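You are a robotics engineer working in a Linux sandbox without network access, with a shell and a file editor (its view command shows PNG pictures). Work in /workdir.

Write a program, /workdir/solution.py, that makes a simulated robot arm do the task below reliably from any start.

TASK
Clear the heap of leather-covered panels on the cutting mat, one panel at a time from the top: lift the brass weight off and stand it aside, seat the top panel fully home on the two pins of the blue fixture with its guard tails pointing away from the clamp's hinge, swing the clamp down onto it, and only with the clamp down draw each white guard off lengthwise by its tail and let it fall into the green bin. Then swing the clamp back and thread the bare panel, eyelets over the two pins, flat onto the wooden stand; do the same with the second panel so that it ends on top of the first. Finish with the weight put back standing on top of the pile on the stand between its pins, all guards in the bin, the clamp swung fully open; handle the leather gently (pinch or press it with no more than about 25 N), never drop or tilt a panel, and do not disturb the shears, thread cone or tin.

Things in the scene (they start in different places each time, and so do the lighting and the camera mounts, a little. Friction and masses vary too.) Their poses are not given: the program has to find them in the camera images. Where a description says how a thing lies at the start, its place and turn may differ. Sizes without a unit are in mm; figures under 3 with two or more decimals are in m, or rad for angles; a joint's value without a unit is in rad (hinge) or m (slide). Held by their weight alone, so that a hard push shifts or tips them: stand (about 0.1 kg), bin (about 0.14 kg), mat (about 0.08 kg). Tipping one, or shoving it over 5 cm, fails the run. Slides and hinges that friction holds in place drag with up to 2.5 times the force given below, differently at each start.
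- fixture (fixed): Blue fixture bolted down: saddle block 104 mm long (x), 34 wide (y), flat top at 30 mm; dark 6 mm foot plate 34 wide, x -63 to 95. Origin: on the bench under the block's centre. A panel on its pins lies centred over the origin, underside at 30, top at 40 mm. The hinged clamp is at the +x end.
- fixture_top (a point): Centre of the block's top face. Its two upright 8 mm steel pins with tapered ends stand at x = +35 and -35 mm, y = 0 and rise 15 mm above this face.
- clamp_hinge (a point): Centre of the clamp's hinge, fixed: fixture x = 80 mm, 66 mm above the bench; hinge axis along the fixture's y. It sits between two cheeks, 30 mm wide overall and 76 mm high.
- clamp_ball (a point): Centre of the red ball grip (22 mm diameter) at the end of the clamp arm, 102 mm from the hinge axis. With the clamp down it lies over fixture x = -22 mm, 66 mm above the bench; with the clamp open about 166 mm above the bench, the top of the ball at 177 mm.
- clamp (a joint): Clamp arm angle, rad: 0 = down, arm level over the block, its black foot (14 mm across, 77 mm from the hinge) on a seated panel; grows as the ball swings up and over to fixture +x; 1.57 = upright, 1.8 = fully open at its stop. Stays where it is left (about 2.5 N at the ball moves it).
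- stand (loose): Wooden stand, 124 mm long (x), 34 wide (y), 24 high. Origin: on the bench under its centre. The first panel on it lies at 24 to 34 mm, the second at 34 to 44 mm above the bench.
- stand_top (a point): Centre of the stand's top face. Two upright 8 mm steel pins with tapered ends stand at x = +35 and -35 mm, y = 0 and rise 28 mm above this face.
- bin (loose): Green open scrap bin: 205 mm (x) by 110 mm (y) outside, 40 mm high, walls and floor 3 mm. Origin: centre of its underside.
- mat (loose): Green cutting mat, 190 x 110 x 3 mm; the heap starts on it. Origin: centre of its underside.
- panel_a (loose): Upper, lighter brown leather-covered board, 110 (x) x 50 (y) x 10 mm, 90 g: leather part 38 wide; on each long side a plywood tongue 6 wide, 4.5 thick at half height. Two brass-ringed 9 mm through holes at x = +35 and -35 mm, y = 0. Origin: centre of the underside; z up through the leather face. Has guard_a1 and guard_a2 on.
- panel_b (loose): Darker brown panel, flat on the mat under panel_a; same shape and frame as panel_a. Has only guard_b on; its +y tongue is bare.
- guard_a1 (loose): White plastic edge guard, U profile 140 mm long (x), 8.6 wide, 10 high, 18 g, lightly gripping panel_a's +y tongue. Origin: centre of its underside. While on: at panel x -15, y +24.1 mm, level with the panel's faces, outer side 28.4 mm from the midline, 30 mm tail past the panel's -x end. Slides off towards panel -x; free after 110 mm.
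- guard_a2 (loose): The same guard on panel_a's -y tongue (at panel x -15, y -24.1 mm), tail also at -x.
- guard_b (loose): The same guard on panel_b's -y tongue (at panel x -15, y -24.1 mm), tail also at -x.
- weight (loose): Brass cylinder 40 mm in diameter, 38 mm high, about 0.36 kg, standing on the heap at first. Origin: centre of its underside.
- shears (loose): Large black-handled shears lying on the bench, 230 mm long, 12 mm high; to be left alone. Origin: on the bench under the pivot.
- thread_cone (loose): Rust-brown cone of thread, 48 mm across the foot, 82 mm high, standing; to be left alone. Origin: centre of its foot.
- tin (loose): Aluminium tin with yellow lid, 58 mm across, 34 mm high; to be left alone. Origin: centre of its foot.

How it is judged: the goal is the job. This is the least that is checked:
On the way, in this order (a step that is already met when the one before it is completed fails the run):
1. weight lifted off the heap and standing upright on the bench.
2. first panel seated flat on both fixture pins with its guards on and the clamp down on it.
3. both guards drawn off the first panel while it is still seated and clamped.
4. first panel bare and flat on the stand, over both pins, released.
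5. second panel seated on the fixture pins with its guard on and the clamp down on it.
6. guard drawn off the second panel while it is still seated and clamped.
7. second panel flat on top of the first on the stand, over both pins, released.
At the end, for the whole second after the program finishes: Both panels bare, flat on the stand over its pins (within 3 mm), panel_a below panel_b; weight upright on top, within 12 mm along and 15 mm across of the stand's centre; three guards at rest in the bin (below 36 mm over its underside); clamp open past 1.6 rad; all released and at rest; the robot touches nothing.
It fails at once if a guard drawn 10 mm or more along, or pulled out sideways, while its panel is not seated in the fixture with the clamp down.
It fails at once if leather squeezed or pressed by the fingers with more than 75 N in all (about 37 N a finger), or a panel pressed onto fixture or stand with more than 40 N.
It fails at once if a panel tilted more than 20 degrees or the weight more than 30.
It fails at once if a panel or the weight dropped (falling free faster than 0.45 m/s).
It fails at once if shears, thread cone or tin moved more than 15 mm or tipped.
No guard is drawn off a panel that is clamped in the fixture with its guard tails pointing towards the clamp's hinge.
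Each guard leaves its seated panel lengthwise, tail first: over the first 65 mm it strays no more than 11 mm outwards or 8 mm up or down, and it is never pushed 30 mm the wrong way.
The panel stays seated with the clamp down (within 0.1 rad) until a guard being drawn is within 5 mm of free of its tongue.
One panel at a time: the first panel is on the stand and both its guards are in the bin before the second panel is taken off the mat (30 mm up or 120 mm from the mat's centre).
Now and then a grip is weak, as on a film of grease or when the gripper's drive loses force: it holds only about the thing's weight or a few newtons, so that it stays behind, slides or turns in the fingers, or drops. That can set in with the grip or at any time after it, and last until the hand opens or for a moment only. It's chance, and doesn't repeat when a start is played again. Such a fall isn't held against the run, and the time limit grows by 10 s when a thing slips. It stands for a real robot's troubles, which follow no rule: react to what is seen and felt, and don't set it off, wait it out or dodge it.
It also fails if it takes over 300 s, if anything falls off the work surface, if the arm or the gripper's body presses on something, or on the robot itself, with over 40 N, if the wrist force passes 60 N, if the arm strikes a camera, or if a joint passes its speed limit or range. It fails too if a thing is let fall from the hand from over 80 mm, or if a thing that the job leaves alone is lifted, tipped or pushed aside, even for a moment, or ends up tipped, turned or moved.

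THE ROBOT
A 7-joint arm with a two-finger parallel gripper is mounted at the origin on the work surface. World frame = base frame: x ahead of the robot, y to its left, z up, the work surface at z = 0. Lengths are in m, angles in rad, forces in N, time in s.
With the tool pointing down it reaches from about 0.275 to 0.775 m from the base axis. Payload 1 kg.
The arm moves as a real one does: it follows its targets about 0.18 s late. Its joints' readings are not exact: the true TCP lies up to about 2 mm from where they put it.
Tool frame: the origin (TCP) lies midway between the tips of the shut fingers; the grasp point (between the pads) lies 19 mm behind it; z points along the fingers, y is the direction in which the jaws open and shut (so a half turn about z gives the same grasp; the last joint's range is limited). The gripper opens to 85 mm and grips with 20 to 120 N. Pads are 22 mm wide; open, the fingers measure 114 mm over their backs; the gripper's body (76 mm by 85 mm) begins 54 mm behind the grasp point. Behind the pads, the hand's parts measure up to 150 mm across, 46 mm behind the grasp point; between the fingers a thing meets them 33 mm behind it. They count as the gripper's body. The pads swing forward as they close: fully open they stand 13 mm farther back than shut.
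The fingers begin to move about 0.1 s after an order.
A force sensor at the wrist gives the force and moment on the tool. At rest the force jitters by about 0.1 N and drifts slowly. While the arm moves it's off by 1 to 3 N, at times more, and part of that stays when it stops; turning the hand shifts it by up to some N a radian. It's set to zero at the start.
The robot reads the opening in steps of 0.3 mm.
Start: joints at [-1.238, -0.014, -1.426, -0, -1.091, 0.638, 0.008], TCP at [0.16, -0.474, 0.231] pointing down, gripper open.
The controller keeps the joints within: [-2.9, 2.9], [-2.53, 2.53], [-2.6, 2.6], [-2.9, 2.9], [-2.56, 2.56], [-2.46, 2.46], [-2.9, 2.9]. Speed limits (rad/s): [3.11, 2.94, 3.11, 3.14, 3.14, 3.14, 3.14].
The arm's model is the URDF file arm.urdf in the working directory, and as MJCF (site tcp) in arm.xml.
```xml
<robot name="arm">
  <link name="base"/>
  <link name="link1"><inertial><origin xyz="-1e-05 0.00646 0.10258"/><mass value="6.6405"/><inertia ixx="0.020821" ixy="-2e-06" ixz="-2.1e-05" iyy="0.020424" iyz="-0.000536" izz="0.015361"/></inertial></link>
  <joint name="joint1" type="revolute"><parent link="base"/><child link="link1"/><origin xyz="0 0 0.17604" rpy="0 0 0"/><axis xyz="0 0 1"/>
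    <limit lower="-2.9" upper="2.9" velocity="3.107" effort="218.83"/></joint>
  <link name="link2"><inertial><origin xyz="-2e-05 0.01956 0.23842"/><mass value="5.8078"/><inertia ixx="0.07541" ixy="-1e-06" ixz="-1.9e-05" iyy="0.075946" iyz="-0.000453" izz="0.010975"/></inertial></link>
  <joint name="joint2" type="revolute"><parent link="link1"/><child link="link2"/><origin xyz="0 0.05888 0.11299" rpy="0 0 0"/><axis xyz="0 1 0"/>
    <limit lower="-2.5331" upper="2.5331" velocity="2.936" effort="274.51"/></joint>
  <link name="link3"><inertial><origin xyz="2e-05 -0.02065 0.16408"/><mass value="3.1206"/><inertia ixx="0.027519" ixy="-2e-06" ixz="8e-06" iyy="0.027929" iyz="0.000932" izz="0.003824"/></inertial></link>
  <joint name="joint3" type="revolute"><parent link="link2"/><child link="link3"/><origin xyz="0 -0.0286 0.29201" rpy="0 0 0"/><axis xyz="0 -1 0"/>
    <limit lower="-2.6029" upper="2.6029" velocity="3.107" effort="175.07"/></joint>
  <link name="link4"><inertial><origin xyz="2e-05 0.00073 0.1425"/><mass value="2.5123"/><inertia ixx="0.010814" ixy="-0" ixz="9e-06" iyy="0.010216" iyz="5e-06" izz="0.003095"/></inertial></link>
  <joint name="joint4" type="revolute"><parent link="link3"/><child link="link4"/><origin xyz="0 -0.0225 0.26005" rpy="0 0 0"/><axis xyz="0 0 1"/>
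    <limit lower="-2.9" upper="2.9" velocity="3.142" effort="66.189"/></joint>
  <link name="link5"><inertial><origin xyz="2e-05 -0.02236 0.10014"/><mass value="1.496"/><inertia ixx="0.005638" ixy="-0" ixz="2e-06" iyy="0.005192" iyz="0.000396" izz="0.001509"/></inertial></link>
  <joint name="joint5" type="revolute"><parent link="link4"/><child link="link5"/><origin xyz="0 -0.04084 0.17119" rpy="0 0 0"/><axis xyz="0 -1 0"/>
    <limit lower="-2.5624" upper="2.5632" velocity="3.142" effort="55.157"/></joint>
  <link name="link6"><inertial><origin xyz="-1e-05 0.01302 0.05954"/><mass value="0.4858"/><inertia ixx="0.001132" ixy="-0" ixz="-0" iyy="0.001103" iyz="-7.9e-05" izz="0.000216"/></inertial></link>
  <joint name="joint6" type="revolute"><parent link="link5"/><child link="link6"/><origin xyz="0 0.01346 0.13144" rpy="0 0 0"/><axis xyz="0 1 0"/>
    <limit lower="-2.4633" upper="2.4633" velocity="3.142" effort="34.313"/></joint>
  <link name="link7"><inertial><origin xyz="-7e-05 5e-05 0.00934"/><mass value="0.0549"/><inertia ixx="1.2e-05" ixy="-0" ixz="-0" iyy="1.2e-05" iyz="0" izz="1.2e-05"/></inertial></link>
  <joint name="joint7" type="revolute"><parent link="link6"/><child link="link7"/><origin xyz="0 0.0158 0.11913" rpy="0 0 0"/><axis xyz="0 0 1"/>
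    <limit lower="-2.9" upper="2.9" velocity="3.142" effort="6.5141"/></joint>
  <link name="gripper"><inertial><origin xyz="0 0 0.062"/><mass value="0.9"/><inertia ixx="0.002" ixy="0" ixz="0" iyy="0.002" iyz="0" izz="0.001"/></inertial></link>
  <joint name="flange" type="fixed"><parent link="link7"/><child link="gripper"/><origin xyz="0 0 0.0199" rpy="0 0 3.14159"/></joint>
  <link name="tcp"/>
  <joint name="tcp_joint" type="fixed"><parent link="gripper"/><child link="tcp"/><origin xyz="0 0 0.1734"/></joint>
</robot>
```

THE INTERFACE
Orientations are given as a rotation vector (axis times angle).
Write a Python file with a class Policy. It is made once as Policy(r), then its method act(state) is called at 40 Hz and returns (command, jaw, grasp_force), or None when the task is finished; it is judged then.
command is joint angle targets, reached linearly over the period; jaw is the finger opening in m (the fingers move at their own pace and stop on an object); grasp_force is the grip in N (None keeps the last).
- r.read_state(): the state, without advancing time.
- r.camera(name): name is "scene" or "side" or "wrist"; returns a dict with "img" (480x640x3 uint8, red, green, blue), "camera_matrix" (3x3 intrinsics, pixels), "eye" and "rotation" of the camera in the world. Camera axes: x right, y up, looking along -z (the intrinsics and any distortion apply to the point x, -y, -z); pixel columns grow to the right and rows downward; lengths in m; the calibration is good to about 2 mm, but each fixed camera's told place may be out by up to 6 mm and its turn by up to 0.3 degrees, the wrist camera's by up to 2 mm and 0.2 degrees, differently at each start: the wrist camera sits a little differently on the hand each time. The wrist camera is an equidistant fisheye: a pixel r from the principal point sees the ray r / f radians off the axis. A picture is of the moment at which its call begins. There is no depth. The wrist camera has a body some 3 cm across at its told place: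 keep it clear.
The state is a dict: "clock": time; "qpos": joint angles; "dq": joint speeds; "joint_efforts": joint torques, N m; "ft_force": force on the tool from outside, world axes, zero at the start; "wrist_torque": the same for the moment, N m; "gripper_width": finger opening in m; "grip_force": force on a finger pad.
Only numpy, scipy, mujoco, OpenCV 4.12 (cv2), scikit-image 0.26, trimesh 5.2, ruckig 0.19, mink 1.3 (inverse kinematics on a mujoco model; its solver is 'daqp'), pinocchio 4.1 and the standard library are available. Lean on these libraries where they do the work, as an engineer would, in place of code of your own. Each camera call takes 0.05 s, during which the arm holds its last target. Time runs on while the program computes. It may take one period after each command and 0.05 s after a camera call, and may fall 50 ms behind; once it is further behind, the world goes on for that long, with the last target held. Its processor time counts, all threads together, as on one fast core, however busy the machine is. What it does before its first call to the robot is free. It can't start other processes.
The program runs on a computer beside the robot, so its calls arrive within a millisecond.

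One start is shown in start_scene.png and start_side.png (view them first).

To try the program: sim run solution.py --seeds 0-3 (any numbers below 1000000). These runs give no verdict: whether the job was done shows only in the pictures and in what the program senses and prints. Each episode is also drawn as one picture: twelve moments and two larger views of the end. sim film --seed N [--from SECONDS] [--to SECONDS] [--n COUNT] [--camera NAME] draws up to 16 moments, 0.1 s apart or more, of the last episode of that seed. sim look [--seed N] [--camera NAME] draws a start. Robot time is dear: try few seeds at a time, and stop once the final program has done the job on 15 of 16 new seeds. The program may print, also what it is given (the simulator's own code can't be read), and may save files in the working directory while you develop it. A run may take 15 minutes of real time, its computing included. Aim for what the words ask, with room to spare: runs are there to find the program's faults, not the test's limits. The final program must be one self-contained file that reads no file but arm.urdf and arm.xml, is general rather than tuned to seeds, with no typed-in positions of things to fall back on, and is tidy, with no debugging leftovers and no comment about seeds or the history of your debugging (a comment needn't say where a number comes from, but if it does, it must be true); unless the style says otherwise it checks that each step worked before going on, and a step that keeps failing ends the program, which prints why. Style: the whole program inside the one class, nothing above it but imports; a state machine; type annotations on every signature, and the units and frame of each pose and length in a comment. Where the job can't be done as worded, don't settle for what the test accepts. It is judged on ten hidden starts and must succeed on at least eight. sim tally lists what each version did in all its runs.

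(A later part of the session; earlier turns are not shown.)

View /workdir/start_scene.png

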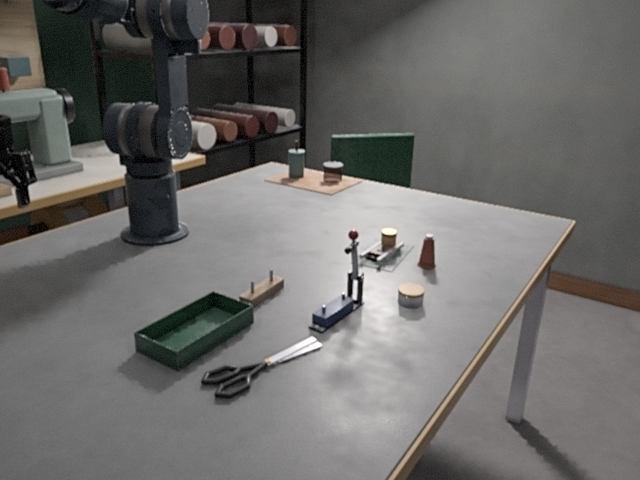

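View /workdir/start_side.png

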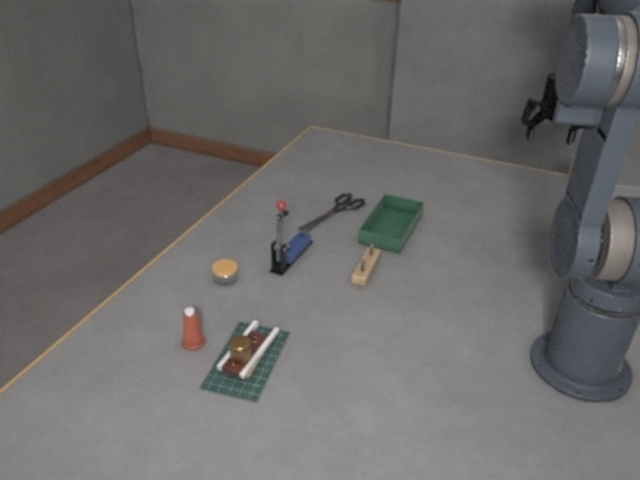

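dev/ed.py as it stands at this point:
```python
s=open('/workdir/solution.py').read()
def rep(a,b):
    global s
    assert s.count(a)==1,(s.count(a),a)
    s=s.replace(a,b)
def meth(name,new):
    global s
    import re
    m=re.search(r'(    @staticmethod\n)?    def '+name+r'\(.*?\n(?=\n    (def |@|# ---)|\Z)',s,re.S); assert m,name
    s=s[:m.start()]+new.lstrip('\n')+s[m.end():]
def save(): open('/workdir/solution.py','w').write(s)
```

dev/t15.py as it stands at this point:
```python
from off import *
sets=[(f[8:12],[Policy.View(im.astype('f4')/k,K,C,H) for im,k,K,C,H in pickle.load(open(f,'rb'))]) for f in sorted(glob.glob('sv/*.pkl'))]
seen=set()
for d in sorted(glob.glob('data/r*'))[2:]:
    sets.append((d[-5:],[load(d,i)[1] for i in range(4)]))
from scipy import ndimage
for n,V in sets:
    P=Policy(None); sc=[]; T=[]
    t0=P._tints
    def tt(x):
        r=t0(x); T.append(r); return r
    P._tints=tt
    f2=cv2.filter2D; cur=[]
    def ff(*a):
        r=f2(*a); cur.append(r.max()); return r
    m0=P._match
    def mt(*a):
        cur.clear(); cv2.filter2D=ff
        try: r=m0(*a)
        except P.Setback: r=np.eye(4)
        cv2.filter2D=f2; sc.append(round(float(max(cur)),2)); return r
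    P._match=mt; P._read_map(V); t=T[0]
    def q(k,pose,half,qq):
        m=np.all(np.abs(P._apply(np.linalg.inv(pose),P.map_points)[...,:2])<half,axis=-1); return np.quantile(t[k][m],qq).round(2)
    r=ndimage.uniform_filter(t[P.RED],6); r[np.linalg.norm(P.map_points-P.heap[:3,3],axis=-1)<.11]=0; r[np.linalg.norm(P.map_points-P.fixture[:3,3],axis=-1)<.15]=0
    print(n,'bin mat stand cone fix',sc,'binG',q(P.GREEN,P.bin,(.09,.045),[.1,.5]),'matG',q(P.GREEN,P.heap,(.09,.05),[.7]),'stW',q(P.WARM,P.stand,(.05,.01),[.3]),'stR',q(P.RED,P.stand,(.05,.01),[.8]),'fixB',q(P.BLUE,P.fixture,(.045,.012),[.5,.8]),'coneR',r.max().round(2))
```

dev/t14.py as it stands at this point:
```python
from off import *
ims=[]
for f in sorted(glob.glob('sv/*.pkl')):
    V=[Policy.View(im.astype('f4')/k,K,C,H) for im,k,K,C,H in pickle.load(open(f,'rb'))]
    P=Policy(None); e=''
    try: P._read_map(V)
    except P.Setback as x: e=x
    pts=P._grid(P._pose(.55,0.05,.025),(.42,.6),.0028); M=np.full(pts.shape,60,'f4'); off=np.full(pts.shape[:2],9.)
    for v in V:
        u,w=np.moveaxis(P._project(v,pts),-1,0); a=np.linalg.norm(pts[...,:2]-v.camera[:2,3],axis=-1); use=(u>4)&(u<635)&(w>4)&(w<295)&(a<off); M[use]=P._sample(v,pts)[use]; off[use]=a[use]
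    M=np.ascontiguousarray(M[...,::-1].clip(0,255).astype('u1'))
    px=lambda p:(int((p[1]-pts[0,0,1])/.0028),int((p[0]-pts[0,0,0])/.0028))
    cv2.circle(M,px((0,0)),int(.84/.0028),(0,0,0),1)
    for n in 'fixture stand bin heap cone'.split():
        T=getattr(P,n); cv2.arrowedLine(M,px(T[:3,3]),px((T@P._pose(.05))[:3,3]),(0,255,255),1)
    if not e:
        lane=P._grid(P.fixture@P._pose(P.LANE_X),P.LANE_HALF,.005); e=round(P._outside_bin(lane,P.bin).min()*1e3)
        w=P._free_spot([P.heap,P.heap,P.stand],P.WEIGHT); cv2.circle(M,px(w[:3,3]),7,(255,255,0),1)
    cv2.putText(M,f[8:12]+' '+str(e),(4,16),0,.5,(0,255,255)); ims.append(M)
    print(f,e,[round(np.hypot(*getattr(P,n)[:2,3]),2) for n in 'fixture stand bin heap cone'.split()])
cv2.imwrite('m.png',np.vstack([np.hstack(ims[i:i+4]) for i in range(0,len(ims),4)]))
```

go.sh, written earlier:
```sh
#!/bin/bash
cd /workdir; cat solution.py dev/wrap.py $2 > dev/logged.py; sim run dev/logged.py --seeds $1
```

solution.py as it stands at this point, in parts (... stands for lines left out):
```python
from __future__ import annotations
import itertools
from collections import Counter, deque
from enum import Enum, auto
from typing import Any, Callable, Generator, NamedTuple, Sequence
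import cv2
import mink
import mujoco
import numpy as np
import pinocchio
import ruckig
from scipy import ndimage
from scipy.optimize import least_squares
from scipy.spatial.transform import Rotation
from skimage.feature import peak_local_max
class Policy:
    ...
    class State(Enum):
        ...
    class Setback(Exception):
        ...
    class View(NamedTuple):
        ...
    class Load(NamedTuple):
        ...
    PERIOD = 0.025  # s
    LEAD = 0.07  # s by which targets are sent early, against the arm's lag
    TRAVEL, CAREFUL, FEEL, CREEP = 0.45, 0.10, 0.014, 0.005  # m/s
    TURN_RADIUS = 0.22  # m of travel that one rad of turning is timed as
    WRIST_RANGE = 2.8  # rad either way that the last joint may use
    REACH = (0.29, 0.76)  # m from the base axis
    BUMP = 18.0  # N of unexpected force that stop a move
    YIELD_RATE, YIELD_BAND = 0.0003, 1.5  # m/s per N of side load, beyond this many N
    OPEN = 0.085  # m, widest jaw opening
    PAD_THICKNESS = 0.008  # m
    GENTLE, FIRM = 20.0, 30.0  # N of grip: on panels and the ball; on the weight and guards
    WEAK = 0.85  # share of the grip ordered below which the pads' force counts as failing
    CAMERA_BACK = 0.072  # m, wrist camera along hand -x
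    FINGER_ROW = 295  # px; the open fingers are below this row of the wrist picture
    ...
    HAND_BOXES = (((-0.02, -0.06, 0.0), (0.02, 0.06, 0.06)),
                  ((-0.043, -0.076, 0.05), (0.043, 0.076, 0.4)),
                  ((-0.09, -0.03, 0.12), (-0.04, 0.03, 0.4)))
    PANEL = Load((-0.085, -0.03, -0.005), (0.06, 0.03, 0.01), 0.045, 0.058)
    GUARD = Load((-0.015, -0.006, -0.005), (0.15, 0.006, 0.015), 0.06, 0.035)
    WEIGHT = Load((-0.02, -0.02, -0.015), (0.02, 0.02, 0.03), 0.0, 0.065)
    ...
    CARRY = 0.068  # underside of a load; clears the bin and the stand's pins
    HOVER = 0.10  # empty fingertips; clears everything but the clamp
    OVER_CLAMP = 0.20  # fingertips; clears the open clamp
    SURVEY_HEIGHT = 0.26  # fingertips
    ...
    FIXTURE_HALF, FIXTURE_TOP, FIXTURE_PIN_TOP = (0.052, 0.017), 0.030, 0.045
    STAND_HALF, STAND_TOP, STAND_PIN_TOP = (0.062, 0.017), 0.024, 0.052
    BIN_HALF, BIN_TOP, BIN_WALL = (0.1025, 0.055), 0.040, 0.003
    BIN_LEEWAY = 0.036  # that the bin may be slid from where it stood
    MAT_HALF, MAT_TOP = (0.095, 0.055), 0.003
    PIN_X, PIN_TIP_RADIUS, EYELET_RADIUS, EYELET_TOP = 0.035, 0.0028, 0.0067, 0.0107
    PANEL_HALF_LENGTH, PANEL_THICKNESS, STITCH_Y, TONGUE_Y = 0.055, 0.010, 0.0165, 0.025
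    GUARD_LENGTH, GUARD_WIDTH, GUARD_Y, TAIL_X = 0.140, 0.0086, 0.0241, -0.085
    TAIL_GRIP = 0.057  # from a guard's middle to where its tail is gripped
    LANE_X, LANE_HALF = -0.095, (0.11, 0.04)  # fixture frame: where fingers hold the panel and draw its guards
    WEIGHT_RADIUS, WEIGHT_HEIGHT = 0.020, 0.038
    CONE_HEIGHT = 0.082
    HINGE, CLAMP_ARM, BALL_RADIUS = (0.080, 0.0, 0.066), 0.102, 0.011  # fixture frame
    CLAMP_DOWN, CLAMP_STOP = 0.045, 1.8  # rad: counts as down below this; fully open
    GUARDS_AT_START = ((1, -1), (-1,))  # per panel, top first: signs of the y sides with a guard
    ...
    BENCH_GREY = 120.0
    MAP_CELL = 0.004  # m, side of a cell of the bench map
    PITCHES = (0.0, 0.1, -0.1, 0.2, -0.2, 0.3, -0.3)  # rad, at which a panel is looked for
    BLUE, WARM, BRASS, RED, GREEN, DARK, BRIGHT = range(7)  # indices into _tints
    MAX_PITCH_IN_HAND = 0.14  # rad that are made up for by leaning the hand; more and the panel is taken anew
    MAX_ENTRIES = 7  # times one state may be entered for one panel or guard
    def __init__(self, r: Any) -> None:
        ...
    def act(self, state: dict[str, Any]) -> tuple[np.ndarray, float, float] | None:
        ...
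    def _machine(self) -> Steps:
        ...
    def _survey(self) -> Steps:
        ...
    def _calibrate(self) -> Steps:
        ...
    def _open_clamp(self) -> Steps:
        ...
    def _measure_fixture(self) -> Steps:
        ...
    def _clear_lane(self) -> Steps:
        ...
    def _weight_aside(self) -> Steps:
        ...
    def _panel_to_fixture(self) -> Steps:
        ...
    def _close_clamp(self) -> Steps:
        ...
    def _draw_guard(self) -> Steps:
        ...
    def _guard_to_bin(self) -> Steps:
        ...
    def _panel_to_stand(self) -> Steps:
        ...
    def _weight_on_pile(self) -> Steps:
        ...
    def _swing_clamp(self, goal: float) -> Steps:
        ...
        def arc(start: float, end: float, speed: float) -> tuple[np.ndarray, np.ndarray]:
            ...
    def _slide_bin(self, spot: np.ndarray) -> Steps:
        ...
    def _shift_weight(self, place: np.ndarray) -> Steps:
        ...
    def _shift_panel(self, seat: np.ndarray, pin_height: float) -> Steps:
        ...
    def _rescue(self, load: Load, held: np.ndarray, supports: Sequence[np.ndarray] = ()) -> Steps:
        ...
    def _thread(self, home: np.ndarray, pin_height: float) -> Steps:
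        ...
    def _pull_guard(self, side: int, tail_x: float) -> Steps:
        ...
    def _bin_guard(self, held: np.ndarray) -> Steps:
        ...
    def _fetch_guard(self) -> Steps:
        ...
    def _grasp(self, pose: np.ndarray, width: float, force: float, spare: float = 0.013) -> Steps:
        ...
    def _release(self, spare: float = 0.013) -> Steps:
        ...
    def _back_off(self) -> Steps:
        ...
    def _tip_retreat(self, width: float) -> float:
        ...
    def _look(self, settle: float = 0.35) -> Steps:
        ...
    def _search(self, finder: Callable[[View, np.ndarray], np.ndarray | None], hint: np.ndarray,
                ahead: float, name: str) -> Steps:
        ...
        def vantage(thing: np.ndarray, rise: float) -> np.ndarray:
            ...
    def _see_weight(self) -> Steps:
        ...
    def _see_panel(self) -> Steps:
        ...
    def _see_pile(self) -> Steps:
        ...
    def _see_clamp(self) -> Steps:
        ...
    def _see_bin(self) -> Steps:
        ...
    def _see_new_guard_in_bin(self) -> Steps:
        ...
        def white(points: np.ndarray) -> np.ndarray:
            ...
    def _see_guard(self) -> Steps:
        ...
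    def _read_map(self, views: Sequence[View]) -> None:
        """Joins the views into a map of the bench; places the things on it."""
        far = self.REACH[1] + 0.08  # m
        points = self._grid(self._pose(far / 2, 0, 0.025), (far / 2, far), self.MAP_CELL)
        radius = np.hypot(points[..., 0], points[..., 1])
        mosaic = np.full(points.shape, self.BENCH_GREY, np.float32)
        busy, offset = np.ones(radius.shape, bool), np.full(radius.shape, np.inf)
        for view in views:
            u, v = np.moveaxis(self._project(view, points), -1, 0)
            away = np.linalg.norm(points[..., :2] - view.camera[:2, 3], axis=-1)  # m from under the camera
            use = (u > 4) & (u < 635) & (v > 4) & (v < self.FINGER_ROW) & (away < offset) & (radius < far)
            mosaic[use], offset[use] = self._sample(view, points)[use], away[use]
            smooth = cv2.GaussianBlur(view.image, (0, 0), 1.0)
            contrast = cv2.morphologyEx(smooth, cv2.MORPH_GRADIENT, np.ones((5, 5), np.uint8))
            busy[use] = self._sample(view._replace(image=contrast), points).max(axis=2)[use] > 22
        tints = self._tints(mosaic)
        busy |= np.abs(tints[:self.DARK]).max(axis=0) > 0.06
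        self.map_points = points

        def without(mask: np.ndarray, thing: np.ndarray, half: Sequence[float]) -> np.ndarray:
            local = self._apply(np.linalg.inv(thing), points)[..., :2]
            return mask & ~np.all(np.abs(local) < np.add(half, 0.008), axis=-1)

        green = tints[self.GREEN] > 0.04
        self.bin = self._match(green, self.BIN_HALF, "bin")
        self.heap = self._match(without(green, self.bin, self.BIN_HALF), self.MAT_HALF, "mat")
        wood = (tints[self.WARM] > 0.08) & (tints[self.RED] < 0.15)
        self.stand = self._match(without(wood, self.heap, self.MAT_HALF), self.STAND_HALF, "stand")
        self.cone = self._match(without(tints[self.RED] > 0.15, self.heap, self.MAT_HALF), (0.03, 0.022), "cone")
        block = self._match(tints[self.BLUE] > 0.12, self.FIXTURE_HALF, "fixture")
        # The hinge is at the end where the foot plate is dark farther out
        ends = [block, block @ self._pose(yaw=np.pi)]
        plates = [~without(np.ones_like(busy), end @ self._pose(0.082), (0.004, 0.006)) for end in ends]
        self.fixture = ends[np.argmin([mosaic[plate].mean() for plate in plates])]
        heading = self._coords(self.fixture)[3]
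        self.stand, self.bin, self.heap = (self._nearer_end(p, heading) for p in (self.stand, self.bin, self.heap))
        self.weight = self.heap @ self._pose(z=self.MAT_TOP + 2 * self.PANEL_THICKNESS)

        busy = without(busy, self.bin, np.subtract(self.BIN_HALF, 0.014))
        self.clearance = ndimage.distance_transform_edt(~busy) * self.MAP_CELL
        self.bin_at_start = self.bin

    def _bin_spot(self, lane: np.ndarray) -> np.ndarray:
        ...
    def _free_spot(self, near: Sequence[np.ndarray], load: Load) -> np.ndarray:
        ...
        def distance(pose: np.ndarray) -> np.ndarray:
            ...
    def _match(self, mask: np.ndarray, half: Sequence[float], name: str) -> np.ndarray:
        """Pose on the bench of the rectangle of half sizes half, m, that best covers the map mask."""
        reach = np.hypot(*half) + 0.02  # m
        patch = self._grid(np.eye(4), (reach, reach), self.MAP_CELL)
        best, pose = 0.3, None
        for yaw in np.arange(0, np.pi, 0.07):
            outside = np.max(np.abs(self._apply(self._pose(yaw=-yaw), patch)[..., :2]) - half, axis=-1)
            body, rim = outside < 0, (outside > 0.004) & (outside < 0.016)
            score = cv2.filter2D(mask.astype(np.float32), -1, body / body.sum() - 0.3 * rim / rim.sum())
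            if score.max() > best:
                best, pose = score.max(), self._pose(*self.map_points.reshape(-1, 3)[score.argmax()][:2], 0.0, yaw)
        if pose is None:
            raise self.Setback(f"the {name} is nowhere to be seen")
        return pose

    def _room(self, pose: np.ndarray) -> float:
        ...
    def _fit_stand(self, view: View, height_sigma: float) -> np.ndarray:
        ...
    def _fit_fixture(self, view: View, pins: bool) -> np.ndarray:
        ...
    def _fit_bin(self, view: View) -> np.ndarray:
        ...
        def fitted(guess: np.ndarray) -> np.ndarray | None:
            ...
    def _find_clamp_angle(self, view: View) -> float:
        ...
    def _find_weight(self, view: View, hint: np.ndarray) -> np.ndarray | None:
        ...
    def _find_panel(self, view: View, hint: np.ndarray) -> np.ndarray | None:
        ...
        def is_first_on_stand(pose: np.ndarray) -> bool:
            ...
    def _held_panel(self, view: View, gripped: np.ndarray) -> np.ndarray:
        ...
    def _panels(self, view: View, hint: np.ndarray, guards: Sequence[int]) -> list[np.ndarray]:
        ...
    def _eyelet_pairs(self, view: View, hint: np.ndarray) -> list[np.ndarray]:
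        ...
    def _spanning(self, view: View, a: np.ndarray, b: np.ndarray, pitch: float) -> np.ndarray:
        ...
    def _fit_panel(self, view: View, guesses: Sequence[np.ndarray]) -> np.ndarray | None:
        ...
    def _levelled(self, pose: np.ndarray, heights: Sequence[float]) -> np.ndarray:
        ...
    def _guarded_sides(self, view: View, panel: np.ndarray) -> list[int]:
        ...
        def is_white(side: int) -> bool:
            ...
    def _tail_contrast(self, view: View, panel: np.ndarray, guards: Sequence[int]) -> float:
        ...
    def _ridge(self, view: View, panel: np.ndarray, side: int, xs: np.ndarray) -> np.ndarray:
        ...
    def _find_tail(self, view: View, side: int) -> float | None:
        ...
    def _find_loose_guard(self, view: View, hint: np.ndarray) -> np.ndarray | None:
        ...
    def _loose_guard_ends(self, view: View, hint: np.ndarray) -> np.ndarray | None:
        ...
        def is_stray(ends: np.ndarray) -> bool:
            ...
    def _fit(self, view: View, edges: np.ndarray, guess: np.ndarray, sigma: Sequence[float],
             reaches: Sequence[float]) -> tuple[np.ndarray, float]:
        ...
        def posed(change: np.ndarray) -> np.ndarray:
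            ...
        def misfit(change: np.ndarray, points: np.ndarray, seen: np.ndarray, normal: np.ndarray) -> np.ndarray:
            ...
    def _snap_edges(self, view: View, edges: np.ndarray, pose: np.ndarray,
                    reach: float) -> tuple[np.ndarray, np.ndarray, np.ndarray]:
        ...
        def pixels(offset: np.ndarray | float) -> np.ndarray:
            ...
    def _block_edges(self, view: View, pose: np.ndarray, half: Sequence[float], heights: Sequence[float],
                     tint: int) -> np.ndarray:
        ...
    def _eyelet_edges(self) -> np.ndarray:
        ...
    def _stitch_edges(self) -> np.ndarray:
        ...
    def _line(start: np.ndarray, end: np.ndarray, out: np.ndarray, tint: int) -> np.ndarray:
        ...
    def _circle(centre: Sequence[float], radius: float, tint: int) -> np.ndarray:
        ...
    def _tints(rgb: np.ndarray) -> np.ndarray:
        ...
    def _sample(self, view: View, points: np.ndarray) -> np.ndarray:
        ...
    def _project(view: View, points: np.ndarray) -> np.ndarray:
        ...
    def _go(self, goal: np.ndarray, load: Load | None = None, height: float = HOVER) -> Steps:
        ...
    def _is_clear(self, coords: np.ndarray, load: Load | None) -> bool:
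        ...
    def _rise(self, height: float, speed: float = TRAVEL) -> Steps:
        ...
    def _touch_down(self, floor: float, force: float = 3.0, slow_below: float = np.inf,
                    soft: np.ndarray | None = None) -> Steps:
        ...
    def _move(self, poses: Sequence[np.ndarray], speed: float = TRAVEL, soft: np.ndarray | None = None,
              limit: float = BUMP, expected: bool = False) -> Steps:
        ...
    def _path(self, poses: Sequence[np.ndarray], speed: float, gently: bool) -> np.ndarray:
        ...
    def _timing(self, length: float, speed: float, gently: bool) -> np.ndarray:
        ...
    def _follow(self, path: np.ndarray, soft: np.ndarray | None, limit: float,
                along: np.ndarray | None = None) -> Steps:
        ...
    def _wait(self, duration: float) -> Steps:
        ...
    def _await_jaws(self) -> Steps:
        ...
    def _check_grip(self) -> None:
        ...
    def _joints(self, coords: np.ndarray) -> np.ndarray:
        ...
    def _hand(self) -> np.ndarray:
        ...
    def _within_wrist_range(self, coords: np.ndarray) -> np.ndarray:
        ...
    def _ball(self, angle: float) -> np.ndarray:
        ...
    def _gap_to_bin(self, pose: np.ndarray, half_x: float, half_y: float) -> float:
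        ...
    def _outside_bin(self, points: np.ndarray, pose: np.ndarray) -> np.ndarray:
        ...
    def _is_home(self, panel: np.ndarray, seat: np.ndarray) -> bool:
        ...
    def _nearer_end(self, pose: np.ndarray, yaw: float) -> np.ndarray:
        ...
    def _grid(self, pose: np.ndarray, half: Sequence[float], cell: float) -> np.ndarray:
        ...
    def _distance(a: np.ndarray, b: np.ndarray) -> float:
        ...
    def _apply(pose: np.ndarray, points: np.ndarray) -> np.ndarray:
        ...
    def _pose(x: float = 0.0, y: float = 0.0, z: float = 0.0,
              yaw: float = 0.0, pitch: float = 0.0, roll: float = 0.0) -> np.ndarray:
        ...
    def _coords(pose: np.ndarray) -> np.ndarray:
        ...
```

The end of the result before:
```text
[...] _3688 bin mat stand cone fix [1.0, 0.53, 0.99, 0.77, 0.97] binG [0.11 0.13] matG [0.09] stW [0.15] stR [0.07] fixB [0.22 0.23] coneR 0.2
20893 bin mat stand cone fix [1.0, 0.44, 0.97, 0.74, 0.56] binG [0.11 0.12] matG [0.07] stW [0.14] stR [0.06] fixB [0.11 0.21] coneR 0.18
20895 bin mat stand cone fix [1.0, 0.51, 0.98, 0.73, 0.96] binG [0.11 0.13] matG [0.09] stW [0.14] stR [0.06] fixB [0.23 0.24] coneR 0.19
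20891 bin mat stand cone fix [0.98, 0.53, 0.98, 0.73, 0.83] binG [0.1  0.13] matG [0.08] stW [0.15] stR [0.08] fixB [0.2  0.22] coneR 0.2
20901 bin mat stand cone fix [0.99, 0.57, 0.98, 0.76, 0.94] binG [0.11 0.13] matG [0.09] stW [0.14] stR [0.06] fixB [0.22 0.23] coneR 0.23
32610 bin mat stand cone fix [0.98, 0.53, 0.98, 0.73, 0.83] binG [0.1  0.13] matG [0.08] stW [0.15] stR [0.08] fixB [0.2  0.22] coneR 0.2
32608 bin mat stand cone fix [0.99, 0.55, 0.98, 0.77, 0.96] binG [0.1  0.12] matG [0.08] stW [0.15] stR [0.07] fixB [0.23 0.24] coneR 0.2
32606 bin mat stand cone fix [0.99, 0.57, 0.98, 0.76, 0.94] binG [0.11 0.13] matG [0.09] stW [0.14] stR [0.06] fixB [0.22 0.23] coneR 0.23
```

```bash
cd /workdir/dev && python - <<'E'
from ed import *
rep("""(away < offset) & (radius < far)
""","""(away < offset) & on_bench
""")
rep("""        mosaic = np.full(""","""        on_bench = (radius > self.REACH[0] - 0.1) & (radius < far)  # not the robot's own base
        mosaic = np.full(""")
rep("green = tints[self.GREEN] > 0.04\n        self.bin =","green = tints[self.GREEN] > 0.03\n        self.bin =")
rep("""        self.cone = self._match(without(tints[self.RED] > 0.15, self.heap, self.MAT_HALF), (0.03, 0.022), "cone")
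        block = self._match(tints[self.BLUE] > 0.12,""","""        rust = tints[self.RED] - tints[self.BRASS] > 0.035
        self.cone = self._match(without(rust, self.heap, self.MAT_HALF), (0.03, 0.022), "cone")
        block = self._match(tints[self.BLUE] > 0.09,""")
rep("best, pose = 0.3, None","best, pose = 0.2, None")
save()
E
cd ..; python dev/t15.py | cut -c1-70; python dev/t14.py >/dev/null
```

View /workdir/m.png

```text
0329 bin mat stand cone fix [0.98, 0.52, 0.98, 0.87, 0.63] binG [0.1  
4572 bin mat stand cone fix [0.96, 0.52, 0.97, 0.87, 0.94] binG [0.09 
5781 bin mat stand cone fix [0.98, 0.55, 0.96, 0.92, 0.98] binG [0.1  
5968 bin mat stand cone fix [0.98, 0.5, 0.98, 0.92, 0.86] binG [0.11 0
5647 bin mat stand cone fix [0.98, 0.55, 0.97, 0.88, 0.67] binG [0.12 
8974 bin mat stand cone fix [0.99, 0.56, 0.98, 0.89, 0.87] binG [0.11 
1109 bin mat stand cone fix [0.97, 0.5, 0.98, 0.84, 0.88] binG [0.08 0
1564 bin mat stand cone fix [0.99, 0.58, 0.95, 0.9, 0.98] binG [0.09 0
0360 bin mat stand cone fix [0.97, 0.52, 0.96, 0.93, 0.93] binG [0.12 
3554 bin mat stand cone fix [0.95, 0.54, 0.97, 0.88, 0.97] binG [0.1  
7268 bin mat stand cone fix [0.99, 0.57, 0.98, 0.94, 0.95] binG [0.1  
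9086 bin mat stand cone fix [0.98, 0.53, 0.97, 0.9, 0.98] binG [0.09 0
6030 bin mat stand cone fix [0.99, 0.55, 0.99, 0.91, 0.98] binG [0.11 
0266 bin mat stand cone fix [0.98, 0.54, 0.98, 0.9, 0.97] binG [0.1  0
2322 bin mat stand cone fix [0.97, 0.6, 0.98, 0.91, 0.97] binG [0.12 0
3795 bin mat stand cone fix [0.98, 0.44, 0.98, 0.88, 0.97] binG [0.11 
3482 bin mat stand cone fix [0.97, 0.53, 0.96, 0.91, 0.98] binG [0.1  
6515 bin mat stand cone fix [0.99, 0.57, 0.98, 0.93, 0.97] binG [0.1  
6686 bin mat stand cone fix [1.0, 0.56, 0.98, 0.95, 0.97] binG [0.11 0
0399 bin mat stand cone fix [0.98, 0.52, 0.97, 0.89, 0.84] binG [0.1  
_9928 bin mat stand cone fix [1.0, 0.58, 0.98, 0.88, 0.98] binG [0.12 
15618 bin mat stand cone fix [0.99, 0.52, 0.98, 0.91, 0.94] binG [0.09
15615 bin mat stand cone fix [0.98, 0.55, 0.98, 0.89, 0.96] binG [0.11
15620 bin mat stand cone fix [0.97, 0.58, 0.99, 0.89, 0.98] binG [0.11
15622 bin mat stand cone fix [1.0, 0.53, 0.97, 0.86, 0.97] binG [0.11 
26032 bin mat stand cone fix [0.98, 0.55, 0.98, 0.89, 0.96] binG [0.11
26034 bin mat stand cone fix [0.97, 0.58, 0.99, 0.89, 0.98] binG [0.11
26037 bin mat stand cone fix [0.98, 0.57, 0.98, 0.9, 0.79] binG [0.12 
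26042 bin mat stand cone fix [0.98, 0.58, 0.96, 0.89, 0.92] binG [0.09
_3678 bin mat stand cone fix [0.99, 0.58, 0.98, 0.93, 0.95] binG [0.11
_3682 bin mat stand cone fix [0.97, 0.57, 0.98, 0.87, 0.98] binG [0.11
_3684 bin mat stand cone fix [0.97, 0.58, 0.97, 0.91, 0.97] binG [0.11
_3688 bin mat stand cone fix [1.0, 0.55, 0.99, 0.93, 0.96] binG [0.11 
20893 bin mat stand cone fix [0.99, 0.49, 0.97, 0.91, 0.6] binG [0.11 
20895 bin mat stand cone fix [1.0, 0.53, 0.98, 0.9, 0.98] binG [0.11 0
20891 bin mat stand cone fix [0.97, 0.55, 0.98, 0.89, 0.88] binG [0.1 
20901 bin mat stand cone fix [0.99, 0.58, 0.98, 0.93, 0.95] binG [0.11
32610 bin mat stand cone fix [0.97, 0.55, 0.98, 0.89, 0.88] binG [0.1 
32608 bin mat stand cone fix [0.98, 0.57, 0.98, 0.93, 0.96] binG [0.1 
32606 bin mat stand cone fix [0.99, 0.58, 0.98, 0.93, 0.95] binG [0.11
```

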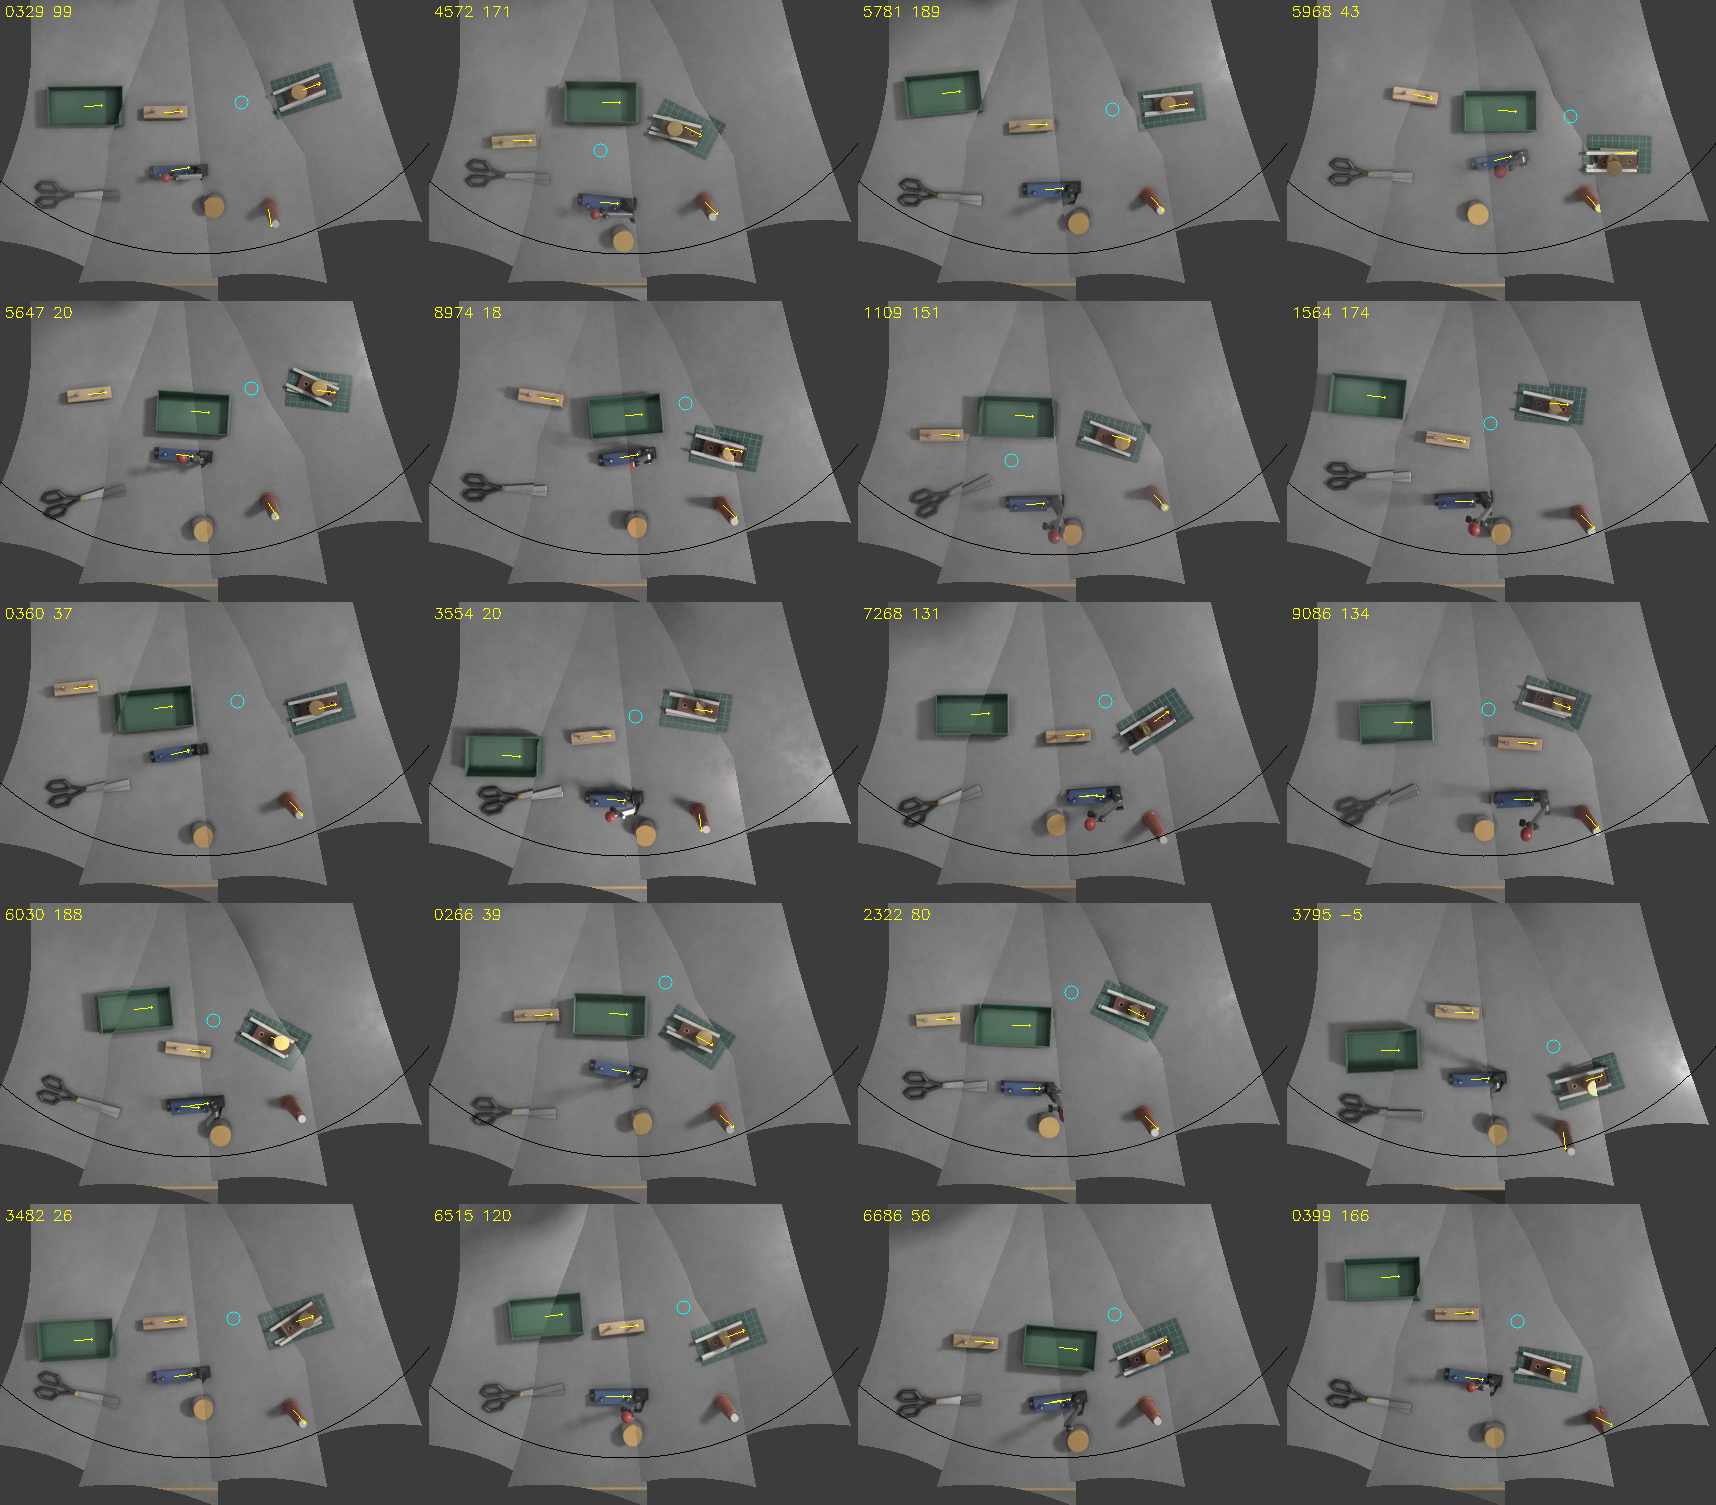

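```bash
cd /workdir && sed -i 's/rust = tints\[self.RED\] - tints\[self.BRASS\] > 0.035/rust = tints[self.RED] > np.abs(tints[self.BRASS]) + 0.035/' solution.py && python dev/t15.py | cut -c1-62 | awk '{printf "%s ", $10}'; python dev/t14.py | sed 's/np.float64//g' | awk '{printf "%s ", $NF}'; echo;  dev/go.sh 201,305,314,303 2>&1 | cut -c1-200
```

View /workdir/m.png

```text
0.87, 0.87, 0.92, 0.92, 0.88, 0.89, 0.84, 0.9, 0.93, 0.88, 0.92, 0.9, 0.91, 0.9, 0.91, 0.88, 0.91, 0.91, 0.93, 0.89, 0.88, 0.91, 0.89, 0.89, 0.86, 0.89, 0.89, 0.9, 0.89, 0.93, 0.87, 0.91, 0.92, 0.91, 0.9, 0.89, 0.93, 0.89, 0.89, 0.93, (0.74)] (0.73)] (0.74)] (0.74)] (0.73)] (0.76)] (0.73)] (0.78)] (0.74)] (0.75)] (0.8)] (0.78)] (0.75)] (0.77)] (0.77)] (0.8)] (0.76)] (0.75)] (0.75)] (0.79)] 
seed 201: ran (159.29 s, 1.42 s of it while the program computed)
  peaks (forces smoothed over 0.04 s; joint_speed as a share of its limit): {'wrist_N': 24.38, 'joint_speed': 0.64}
  printed:
    data/r227172202_32726
    Job done after 158 s.
seed 305: ran (165.87 s, 1.4 s of it while the program computed)
  peaks (forces smoothed over 0.04 s; joint_speed as a share of its limit): {'wrist_N': 25.81, 'joint_speed': 0.67}
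  printed:
    data/r227172115_32734
    60.1 s, DRAW_GUARD: the grip has gone weak.
    Job done after 165 s.
seed 314: ran (169.42 s, 1.12 s of it while the program computed)
  peaks (forces smoothed over 0.04 s; joint_speed as a share of its limit): {'wrist_N': 27.0, 'joint_speed': 0.64}
  printed:
    data/r227172183_32730
    52.9 s: the panel caught on a pin.
    Job done after 168 s.
seed 303: ran (161.18 s, 0.86 s of it while the program computed)
  peaks (forces smoothed over 0.04 s; joint_speed as a share of its limit): {'wrist_N': 23.4, 'joint_speed': 0.67}
  printed:
    data/r227172411_32731
    Job done after 160 s.
seed 201 drawn, picture: /workdir/pics/film_56_201.png
seed 303 drawn, picture: /workdir/pics/film_56_303.png
seed 305 drawn, picture: /workdir/pics/film_56_305.png
seed 314 drawn, picture: /workdir/pics/film_56_314.png
4 run
```

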